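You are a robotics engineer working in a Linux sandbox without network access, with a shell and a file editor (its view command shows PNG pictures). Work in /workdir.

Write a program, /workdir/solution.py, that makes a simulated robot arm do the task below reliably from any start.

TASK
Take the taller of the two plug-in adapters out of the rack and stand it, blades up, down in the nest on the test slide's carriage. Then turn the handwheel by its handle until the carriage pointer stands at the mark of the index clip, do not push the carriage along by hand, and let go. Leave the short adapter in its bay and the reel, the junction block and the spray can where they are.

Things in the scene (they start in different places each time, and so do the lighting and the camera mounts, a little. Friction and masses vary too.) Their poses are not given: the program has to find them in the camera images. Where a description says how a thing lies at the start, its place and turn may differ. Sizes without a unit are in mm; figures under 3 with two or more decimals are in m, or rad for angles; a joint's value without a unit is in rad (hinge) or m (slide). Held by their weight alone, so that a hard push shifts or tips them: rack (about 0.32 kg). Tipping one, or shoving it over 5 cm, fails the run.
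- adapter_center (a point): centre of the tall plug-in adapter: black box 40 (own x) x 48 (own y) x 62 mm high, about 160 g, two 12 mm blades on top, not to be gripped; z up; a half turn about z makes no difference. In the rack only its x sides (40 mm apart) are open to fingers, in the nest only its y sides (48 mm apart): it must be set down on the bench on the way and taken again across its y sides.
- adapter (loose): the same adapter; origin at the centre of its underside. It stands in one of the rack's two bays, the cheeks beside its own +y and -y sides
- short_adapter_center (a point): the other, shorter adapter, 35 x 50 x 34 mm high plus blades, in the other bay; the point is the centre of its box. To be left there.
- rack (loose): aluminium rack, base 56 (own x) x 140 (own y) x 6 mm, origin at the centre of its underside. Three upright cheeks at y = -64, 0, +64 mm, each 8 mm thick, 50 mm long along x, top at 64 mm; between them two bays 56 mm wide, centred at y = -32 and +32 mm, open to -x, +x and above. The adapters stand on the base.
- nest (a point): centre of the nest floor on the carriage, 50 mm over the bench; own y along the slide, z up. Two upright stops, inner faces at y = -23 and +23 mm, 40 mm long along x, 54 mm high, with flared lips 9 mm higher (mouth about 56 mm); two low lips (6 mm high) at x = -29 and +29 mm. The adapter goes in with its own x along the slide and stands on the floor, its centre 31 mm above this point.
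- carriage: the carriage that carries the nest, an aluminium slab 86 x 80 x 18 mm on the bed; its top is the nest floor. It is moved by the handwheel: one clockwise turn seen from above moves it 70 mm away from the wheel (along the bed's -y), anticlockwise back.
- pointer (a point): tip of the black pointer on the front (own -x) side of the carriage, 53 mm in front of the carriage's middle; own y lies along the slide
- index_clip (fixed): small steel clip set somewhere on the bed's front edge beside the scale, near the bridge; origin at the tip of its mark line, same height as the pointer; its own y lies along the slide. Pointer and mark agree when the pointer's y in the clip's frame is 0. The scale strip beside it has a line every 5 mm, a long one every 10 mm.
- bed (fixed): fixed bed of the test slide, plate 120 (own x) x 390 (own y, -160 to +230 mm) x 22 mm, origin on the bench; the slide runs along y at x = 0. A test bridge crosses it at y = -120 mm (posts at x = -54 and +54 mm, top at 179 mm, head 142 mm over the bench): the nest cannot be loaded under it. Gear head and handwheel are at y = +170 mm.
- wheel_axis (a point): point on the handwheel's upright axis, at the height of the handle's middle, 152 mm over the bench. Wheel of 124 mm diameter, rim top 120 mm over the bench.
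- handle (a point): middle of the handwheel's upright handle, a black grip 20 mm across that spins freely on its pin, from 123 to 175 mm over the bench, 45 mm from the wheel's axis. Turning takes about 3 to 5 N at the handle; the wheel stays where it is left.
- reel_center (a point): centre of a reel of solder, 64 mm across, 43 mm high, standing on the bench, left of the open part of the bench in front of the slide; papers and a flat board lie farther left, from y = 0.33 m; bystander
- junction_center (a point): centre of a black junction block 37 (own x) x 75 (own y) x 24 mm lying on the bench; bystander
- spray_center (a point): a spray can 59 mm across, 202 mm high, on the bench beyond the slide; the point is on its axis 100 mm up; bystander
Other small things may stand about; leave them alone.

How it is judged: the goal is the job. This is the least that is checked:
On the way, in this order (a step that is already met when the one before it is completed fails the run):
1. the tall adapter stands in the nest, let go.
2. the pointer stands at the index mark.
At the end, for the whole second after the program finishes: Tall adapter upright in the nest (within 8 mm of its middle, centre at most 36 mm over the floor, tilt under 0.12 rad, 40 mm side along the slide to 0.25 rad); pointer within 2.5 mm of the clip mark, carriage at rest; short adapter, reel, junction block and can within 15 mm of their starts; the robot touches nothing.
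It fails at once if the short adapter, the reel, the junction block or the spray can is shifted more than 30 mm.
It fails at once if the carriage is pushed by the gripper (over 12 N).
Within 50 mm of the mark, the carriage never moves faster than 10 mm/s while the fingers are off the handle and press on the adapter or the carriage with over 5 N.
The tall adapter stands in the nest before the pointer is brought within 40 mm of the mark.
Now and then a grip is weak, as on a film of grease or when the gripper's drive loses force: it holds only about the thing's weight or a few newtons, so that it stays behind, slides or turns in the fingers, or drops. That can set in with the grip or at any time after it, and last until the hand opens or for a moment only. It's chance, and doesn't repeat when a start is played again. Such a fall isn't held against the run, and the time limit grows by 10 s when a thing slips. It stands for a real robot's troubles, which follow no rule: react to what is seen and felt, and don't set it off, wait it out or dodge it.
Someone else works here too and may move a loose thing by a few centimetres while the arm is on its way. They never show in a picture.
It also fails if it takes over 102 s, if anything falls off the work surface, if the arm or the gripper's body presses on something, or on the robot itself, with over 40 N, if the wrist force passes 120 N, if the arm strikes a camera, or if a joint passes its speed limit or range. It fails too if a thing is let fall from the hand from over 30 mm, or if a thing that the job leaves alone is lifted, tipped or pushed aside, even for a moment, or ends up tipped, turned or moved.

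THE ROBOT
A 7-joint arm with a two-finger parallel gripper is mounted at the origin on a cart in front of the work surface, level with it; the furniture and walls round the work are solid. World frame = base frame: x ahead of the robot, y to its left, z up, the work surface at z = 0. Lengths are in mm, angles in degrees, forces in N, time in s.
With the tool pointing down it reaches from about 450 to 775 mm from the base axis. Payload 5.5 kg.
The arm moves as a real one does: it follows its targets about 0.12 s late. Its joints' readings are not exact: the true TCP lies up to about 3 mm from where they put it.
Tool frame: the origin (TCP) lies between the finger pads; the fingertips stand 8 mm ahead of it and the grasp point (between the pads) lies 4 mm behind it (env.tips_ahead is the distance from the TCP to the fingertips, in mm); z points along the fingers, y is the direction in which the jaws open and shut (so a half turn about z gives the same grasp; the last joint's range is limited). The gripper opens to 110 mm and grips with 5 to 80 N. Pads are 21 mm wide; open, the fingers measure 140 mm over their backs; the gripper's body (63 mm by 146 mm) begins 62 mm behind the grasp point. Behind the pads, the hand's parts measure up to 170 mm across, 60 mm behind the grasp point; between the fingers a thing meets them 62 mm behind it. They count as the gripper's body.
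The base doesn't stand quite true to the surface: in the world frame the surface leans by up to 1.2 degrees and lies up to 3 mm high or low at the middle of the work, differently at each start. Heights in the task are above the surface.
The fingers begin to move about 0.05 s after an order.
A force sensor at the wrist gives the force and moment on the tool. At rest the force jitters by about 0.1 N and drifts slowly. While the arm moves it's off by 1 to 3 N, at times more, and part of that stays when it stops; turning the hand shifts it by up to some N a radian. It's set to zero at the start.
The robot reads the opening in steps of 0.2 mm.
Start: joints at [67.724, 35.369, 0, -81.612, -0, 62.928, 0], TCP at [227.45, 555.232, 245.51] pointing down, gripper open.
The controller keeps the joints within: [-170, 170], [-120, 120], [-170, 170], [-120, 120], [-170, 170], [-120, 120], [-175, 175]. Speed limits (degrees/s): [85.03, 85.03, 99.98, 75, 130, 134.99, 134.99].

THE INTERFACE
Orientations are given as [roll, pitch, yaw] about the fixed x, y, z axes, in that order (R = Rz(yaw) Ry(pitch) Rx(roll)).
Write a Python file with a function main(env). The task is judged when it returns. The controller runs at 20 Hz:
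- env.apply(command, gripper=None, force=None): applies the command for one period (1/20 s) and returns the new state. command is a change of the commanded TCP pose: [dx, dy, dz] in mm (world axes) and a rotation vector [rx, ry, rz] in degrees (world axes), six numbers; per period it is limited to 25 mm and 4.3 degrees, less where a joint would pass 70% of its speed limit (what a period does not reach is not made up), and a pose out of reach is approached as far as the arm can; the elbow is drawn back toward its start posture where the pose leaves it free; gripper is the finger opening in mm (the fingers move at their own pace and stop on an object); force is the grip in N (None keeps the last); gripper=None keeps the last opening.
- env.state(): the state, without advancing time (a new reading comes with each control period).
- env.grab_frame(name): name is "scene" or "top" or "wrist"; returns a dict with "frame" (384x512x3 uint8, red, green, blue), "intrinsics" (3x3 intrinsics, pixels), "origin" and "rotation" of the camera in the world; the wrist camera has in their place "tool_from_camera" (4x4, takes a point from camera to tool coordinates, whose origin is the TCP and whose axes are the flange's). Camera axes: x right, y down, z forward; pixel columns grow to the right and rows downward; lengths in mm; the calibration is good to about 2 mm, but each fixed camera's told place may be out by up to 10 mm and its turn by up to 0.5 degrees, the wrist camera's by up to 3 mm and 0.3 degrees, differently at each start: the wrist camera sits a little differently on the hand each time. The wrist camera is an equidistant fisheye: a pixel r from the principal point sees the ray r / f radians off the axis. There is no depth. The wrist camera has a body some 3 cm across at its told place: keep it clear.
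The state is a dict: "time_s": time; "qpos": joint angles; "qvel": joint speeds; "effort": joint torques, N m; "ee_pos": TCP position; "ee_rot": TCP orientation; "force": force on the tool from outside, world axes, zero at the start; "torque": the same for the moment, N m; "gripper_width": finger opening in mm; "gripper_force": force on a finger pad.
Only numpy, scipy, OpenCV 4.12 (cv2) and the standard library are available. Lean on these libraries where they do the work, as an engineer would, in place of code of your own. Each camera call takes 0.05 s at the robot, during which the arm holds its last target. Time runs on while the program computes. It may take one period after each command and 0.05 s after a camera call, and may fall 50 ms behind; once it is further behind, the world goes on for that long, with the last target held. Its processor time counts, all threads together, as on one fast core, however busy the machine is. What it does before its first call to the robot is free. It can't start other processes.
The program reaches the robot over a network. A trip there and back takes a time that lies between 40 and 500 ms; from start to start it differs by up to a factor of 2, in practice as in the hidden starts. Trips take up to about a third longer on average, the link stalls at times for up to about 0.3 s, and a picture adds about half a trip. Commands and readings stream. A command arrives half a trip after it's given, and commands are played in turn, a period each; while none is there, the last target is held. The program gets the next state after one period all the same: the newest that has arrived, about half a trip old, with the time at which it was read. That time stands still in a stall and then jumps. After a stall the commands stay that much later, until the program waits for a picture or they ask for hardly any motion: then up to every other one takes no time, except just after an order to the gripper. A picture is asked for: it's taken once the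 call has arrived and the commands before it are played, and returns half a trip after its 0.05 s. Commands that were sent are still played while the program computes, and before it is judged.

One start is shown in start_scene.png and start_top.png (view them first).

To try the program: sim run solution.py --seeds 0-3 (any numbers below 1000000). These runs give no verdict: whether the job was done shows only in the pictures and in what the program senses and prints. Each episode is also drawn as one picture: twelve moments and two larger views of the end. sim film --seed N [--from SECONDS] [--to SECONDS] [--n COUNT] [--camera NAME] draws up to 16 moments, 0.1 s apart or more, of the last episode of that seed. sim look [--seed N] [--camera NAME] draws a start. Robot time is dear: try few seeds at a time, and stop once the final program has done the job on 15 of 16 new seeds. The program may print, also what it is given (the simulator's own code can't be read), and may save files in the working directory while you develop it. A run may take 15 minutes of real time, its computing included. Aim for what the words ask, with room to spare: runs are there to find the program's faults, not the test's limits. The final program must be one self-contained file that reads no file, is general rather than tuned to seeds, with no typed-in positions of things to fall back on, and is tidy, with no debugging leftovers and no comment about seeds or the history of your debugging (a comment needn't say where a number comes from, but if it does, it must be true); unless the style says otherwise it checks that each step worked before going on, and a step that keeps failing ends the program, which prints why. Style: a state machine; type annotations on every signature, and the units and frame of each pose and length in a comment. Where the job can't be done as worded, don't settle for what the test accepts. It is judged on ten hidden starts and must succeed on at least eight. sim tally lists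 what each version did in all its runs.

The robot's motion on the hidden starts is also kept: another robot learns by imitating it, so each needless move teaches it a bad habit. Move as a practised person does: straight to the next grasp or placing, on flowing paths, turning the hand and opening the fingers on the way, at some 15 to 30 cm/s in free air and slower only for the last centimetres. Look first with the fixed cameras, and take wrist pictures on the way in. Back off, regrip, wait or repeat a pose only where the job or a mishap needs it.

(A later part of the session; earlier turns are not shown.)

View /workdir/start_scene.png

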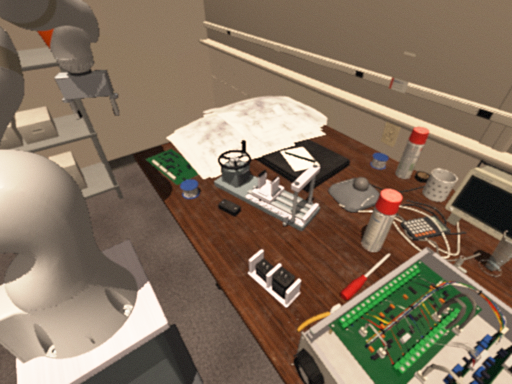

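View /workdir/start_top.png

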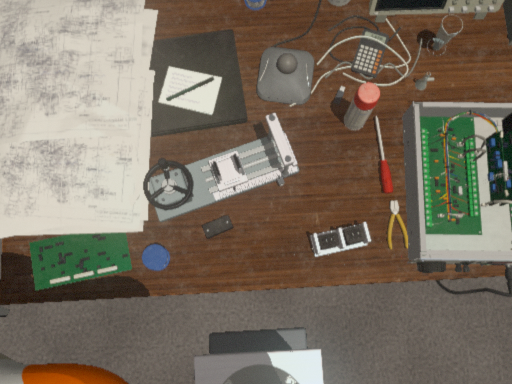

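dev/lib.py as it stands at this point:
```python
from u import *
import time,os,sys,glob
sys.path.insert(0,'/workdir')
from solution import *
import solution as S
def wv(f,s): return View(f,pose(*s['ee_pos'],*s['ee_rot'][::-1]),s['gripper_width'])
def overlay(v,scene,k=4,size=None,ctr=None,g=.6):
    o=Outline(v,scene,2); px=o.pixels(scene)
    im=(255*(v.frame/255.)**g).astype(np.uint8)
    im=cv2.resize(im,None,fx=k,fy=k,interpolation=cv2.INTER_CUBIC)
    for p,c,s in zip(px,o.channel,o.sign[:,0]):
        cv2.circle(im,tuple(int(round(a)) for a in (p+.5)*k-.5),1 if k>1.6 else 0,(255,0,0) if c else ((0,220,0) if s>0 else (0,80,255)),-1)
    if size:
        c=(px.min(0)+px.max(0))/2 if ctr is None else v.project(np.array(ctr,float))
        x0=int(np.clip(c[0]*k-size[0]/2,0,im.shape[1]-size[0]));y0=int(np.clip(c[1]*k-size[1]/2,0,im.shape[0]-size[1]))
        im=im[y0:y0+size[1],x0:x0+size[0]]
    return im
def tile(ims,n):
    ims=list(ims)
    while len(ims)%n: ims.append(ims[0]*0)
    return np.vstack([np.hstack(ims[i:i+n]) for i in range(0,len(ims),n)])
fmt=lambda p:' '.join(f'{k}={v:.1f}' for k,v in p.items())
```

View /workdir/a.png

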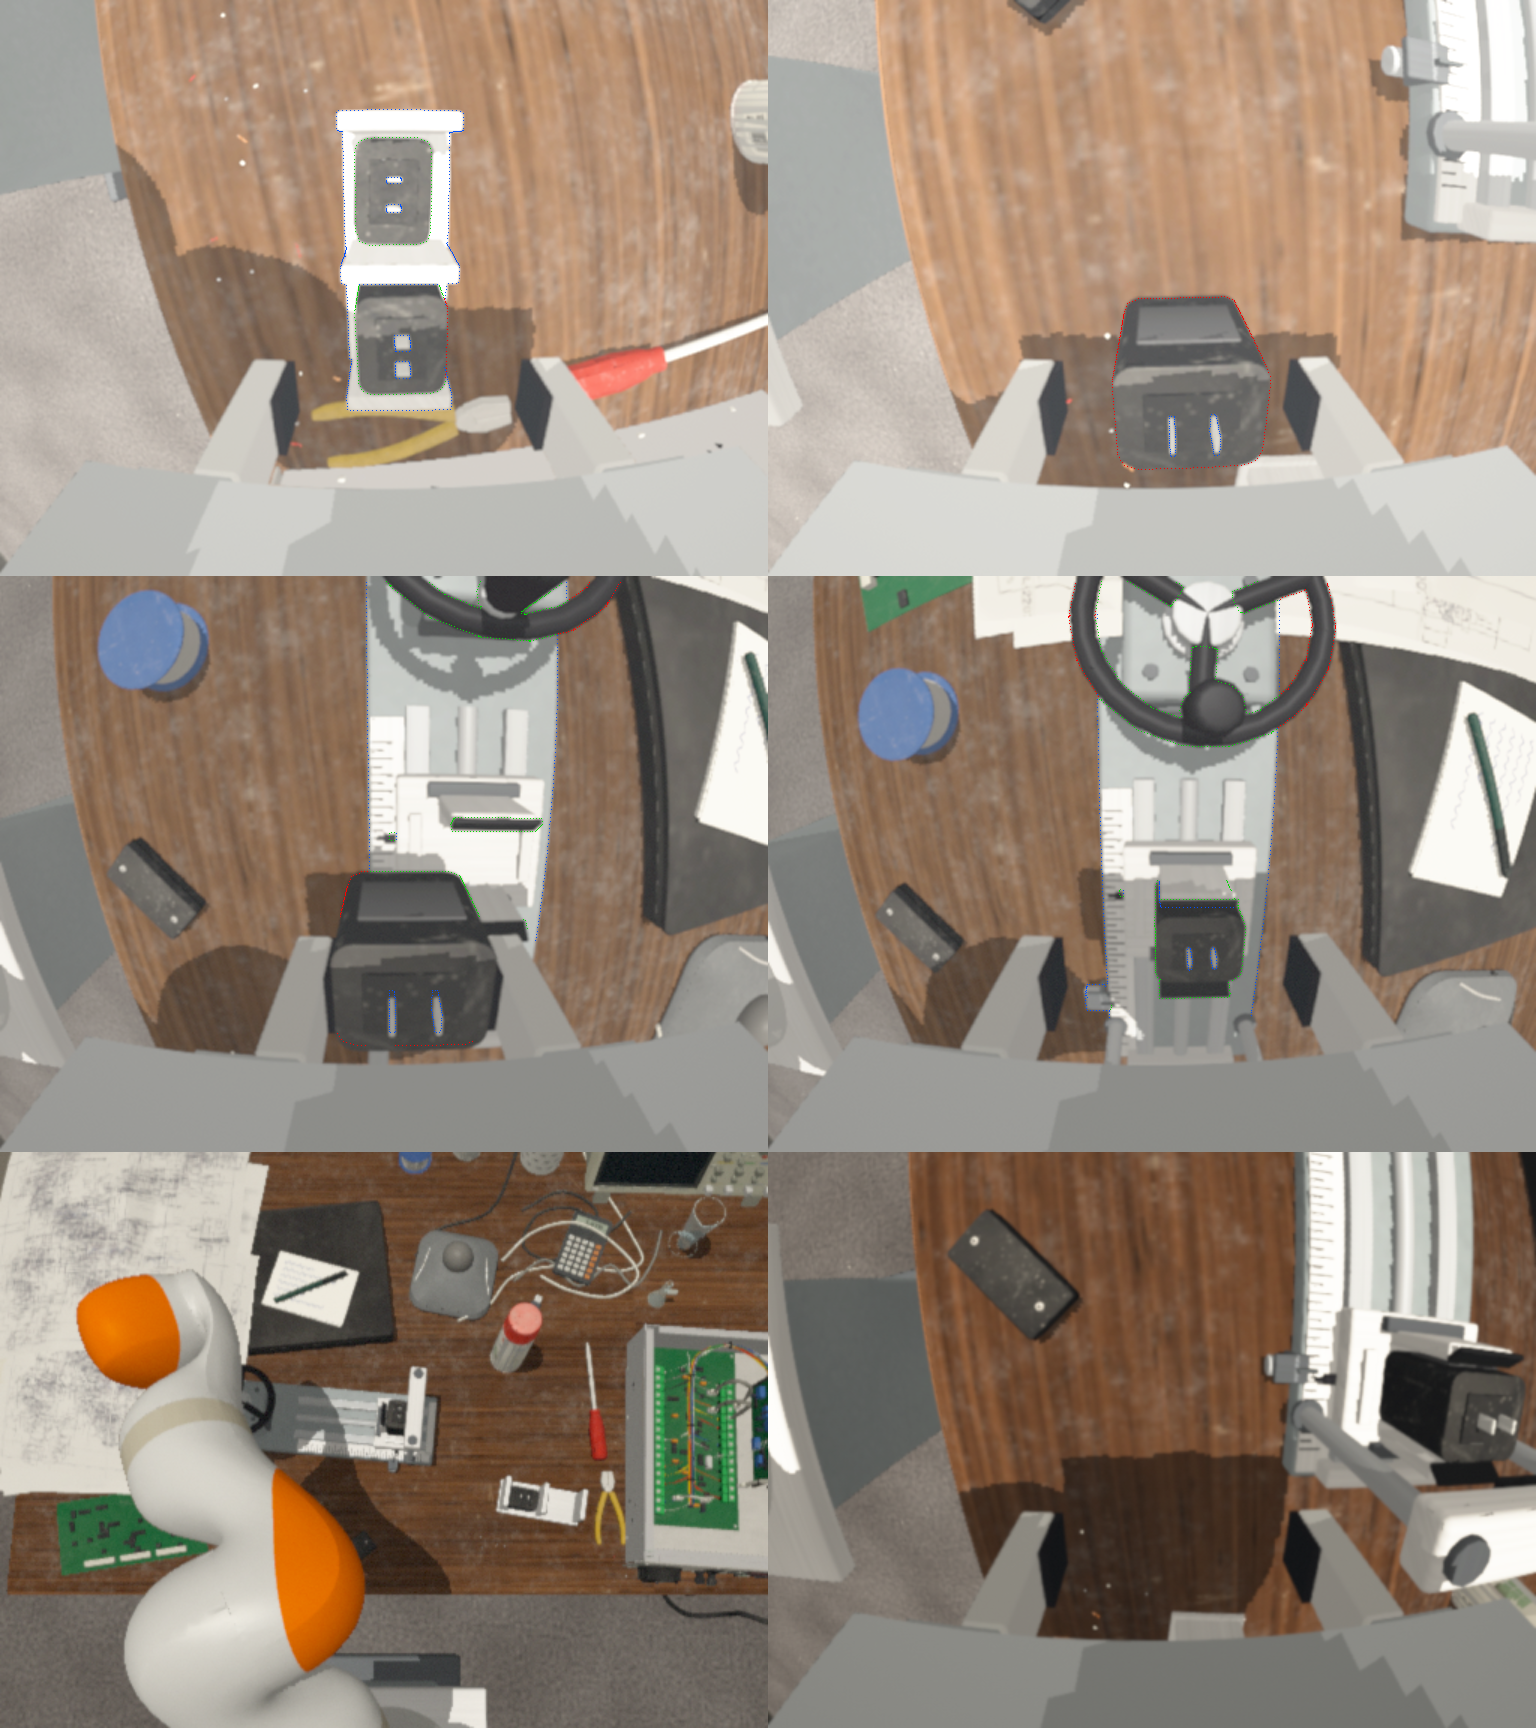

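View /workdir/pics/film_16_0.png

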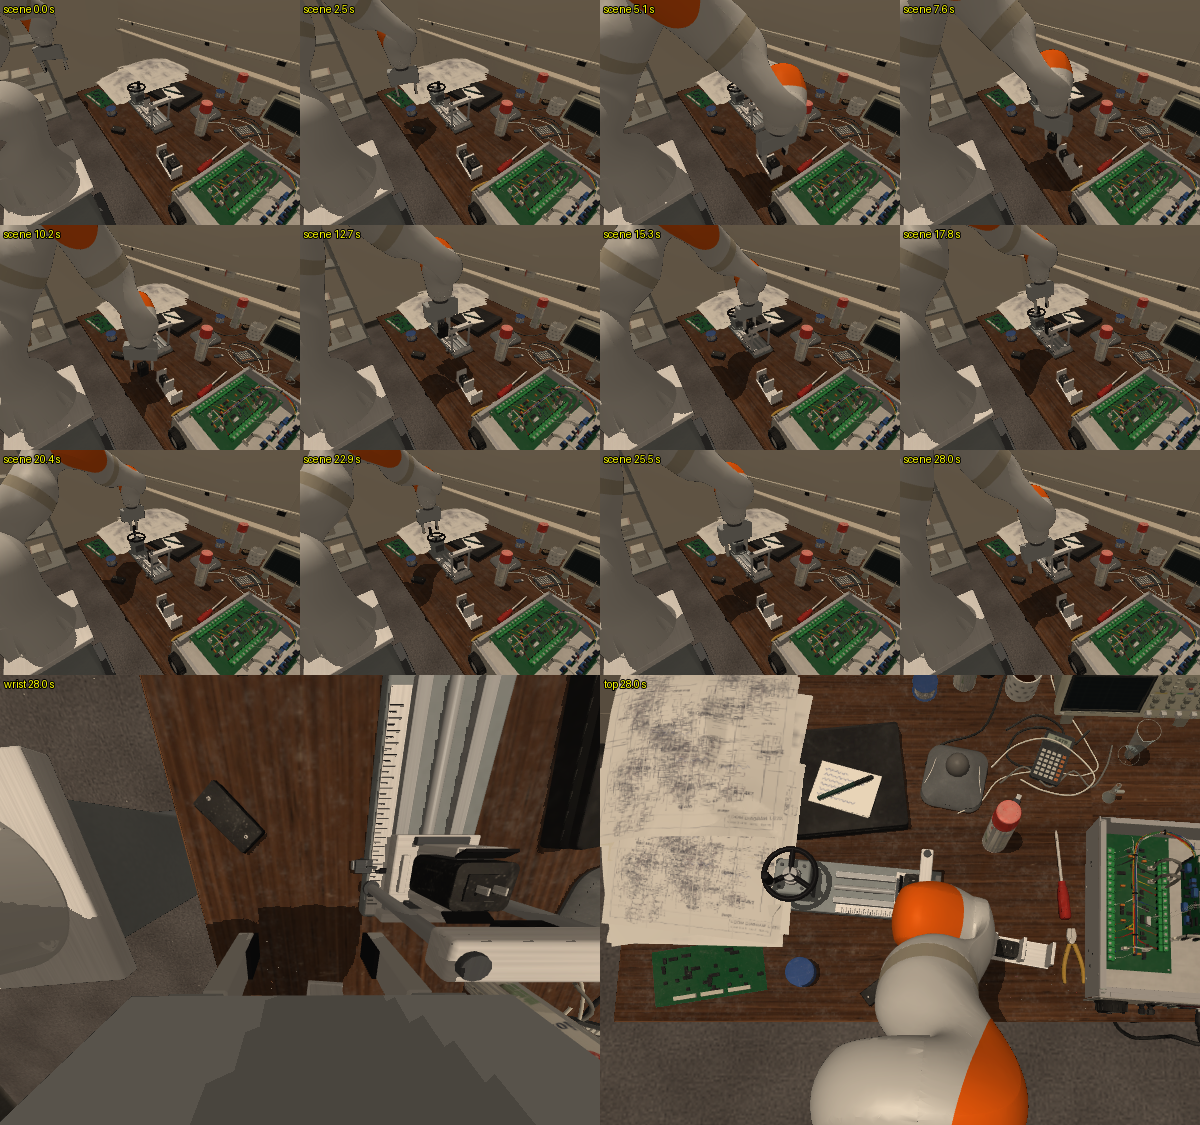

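```bash
cd /workdir/dev; cat > t7.py <<'E'
from lib import *
L=pickle.load(open('../data/r286039.pkl','rb'))
def strip(v,p,z=22):
    xs=np.arange(-85,-35,.2);ys=np.arange(70,-135,-.2)
    P=np.stack(np.broadcast_arrays(xs[::-1,None],ys[None,:],z),-1)
    px=v.project(carry(placed(p),P)).astype(np.float32)
    im=cv2.remap((255*(v.frame/255.)**.7).astype(np.uint8),px,None,cv2.INTER_CUBIC)
    for y in range(-130,70,10): cv2.line(im,(int((70-y)/.2),0),(int((70-y)/.2),12),(255,0,0))
    for k in('clip','carriage'): cv2.line(im,(int((70-p[k])/.2),230),(int((70-p[k])/.2),250),(0,255,0))
    return im
ims=[]
p=[x for x in L['fits'] if x[0]==4][-1][1]
v=wv(*L['shots'][4][1:]);ims+=[strip(v,p)]
v=wv(*L['shots'][6][1:]);q=refine(v,loaded_slide_model,{**p,'carriage':p['clip']},dict(x=5,y=5,z=4,yaw=1,carriage=4,clip=4,seat_x=2,seat_y=2),(6,4,2)).params;print(fmt(q));ims+=[strip(v,q,28.5)]
v=View(L['shots'][5][1]);t=find_slide(View(L['shots'][0][1])).params;print(fmt(t));ims+=[strip(View(L['shots'][0][1]),t,28.5),strip(v,t,28.5)]
d=pickle.load(open('../data/c1.pkl','rb'))
for i in (5,):
    v=wv(*d['w'][i]);q=refine(v,slide_model,p,dict(x=5,y=5,z=4,yaw=1,lean_x=1,lean_y=1,carriage=4,clip=4),(6,4,2)).params;print(fmt(q));ims+=[strip(v,q)]
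save('../a.png',np.vstack(ims))
E
python3 t7.py
```

View /workdir/a.png

```text
x=603.6 y=77.7 z=3.7 yaw=-5.2 lean_x=1.4 lean_y=0.1 carriage=-97.2 clip=-93.9 wheel=266.9 held_x=-0.5 held_y=2.0 held_z=-42.5 held_pitch=-0.7 seat_x=1.5 seat_y=0.5 seat_z=0.8
x=605.6 y=78.9 z=1.2 yaw=-6.0 lean_x=0.0 lean_y=0.0 carriage=1.0 clip=-93.5 wheel=267.2
x=602.7 y=77.7 z=3.5 yaw=-5.7 lean_x=0.3 lean_y=0.3 carriage=0.4 clip=-95.0 wheel=266.9 held_x=-0.5 held_y=2.0 held_z=-42.5 held_pitch=-0.7 seat_x=1.6 seat_y=0.1 seat_z=0.8
```

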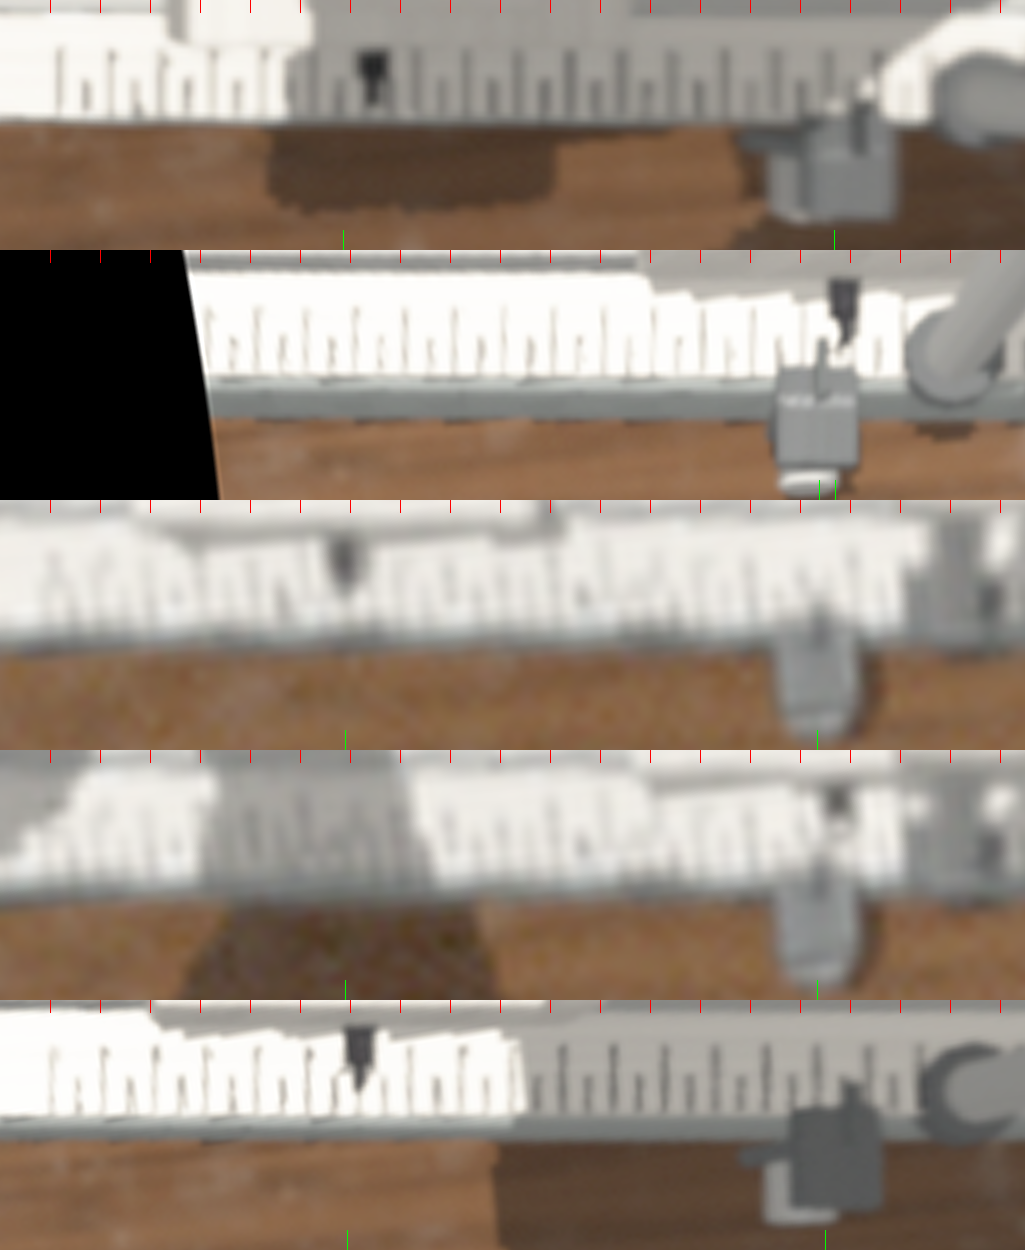

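```bash
cd /workdir/dev; cat > t8.py <<'E'
from lib import *
from scipy.ndimage import gaussian_filter1d as gf, median_filter as mf
L=pickle.load(open('../data/r286039.pkl','rb'));d=pickle.load(open('../data/c1.pkl','rb'))
ys=np.arange(-135,70,.2)
def prof(v,p,x0,x1,z):
    P=np.stack(np.broadcast_arrays(np.linspace(x0,x1,6)[:,None],ys[None,:],z),-1)
    return np.log(v.sample(np.zeros(6,int),v.project(carry(placed(p),P))).mean(0)+10)
g=dict(x=601,y=78,z=3.5,yaw=-5.7,lean_x=0.5,lean_y=0.2,carriage=1.2,clip=-95,wheel=-93)
sp=dict(x=10,y=10,z=4,yaw=5,lean_x=.7,lean_y=.7,carriage=3,clip=3,wheel=2)
R=[];ims=[]
for i,v in enumerate([wv(*a) for a in d['w'][1:12]]+[wv(*L['shots'][4][1:])]):
    m=slide_model if i<11 else loaded_slide_model;g.update(seat_x=0,seat_y=0,seat_z=0)
    p=refine(v,m,scan(v,m,g,dict(x=span(8,2),y=span(8,2))),sp).params
    eye=carry(np.linalg.inv(placed(p)),v.eye);Z=24
    t=prof(v,p,-50,-47,Z);t=np.clip(mf(t,25)-t,-.1,.25)
    def ph(c,lo,hi):
        w=((ys>lo)&(ys<hi)&(abs(ys-p['carriage'])>9)&(abs(ys-p['clip'])>9))
        a=(t*w*np.exp(2j*np.pi*ys/10)).sum();return np.angle(a)/2/np.pi*10
    pt=prof(v,p,-48,-45,29);pt=gf(pt,6);k=np.flatnonzero(abs(ys-p['carriage'])<8);yp=ys[k[pt[k].argmin()]]
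    a,b=ph(0,-35,35),ph(0,-105,-55)
    tp,tc=(yp-eye[1])/(eye[2]-Z),(p['clip']-eye[1])/(eye[2]-Z)
    print(i,eye.round(),'ph %.2f %.2f'%(a,b),'pointer %.2f clip %.2f'%(yp,p['clip']),'tan %.2f %.2f'%(tp,tc),'rel %.2f %.2f'%(yp-a,p['clip']-(a+(b-a)*95/78)))
    R.append((tp,yp-a,tc,p['clip']-(a+(b-a)*95/78)))
R=np.array(R);print(np.polyfit(R[:,0],R[:,1],1),np.polyfit(R[:,2],R[:,3],1))
E
python3 t8.py
```

```text
0 [-65. 172. 351.] ph -2.21 -2.88 pointer -1.80 clip -95.95 tan -0.53 -0.82 rel 0.41 -92.93
1 [ -6. 187. 320.] ph -2.76 -4.37 pointer -2.00 clip -99.39 tan -0.64 -0.97 rel 0.76 -94.67
2 [-77.  56. 326.] ph -1.65 -2.57 pointer -0.40 clip -95.70 tan -0.19 -0.50 rel 1.25 -92.93
3 [-15.  62. 276.] ph -1.02 -1.97 pointer 0.20 clip -95.24 tan -0.24 -0.62 rel 1.22 -93.07
4 [-96.  53. 250.] ph -1.15 -1.99 pointer -0.00 clip -95.05 tan -0.24 -0.66 rel 1.15 -92.88
5 [-143.   -0.  250.] ph -0.41 -1.19 pointer 1.20 clip -94.59 tan 0.01 -0.42 rel 1.61 -93.23
6 [-43.  28. 250.] ph -1.39 -2.47 pointer -0.20 clip -95.64 tan -0.12 -0.54 rel 1.19 -92.94
7 [ -0.  11. 256.] ph -1.30 -2.55 pointer -0.40 clip -95.87 tan -0.05 -0.46 rel 0.90 -93.05
8 [ 27. -63. 339.] ph -1.69 -2.62 pointer -0.60 clip -95.73 tan 0.20 -0.10 rel 1.09 -92.90
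9 [ 29. 138. 332.] ph -1.97 -2.97 pointer -3.20 clip -96.29 tan -0.46 -0.76 rel -1.23 -93.09
10 [ 18. -84. 339.] ph -1.57 -2.30 pointer -0.40 clip -95.01 tan 0.26 -0.04 rel 1.17 -92.55
11 [-27. 123. 317.] ph -1.09 -2.15 pointer -0.60 clip -95.12 tan -0.42 -0.74 rel 0.49 -92.75
[1.4  1.12] [  1.05 -92.5 ]
```

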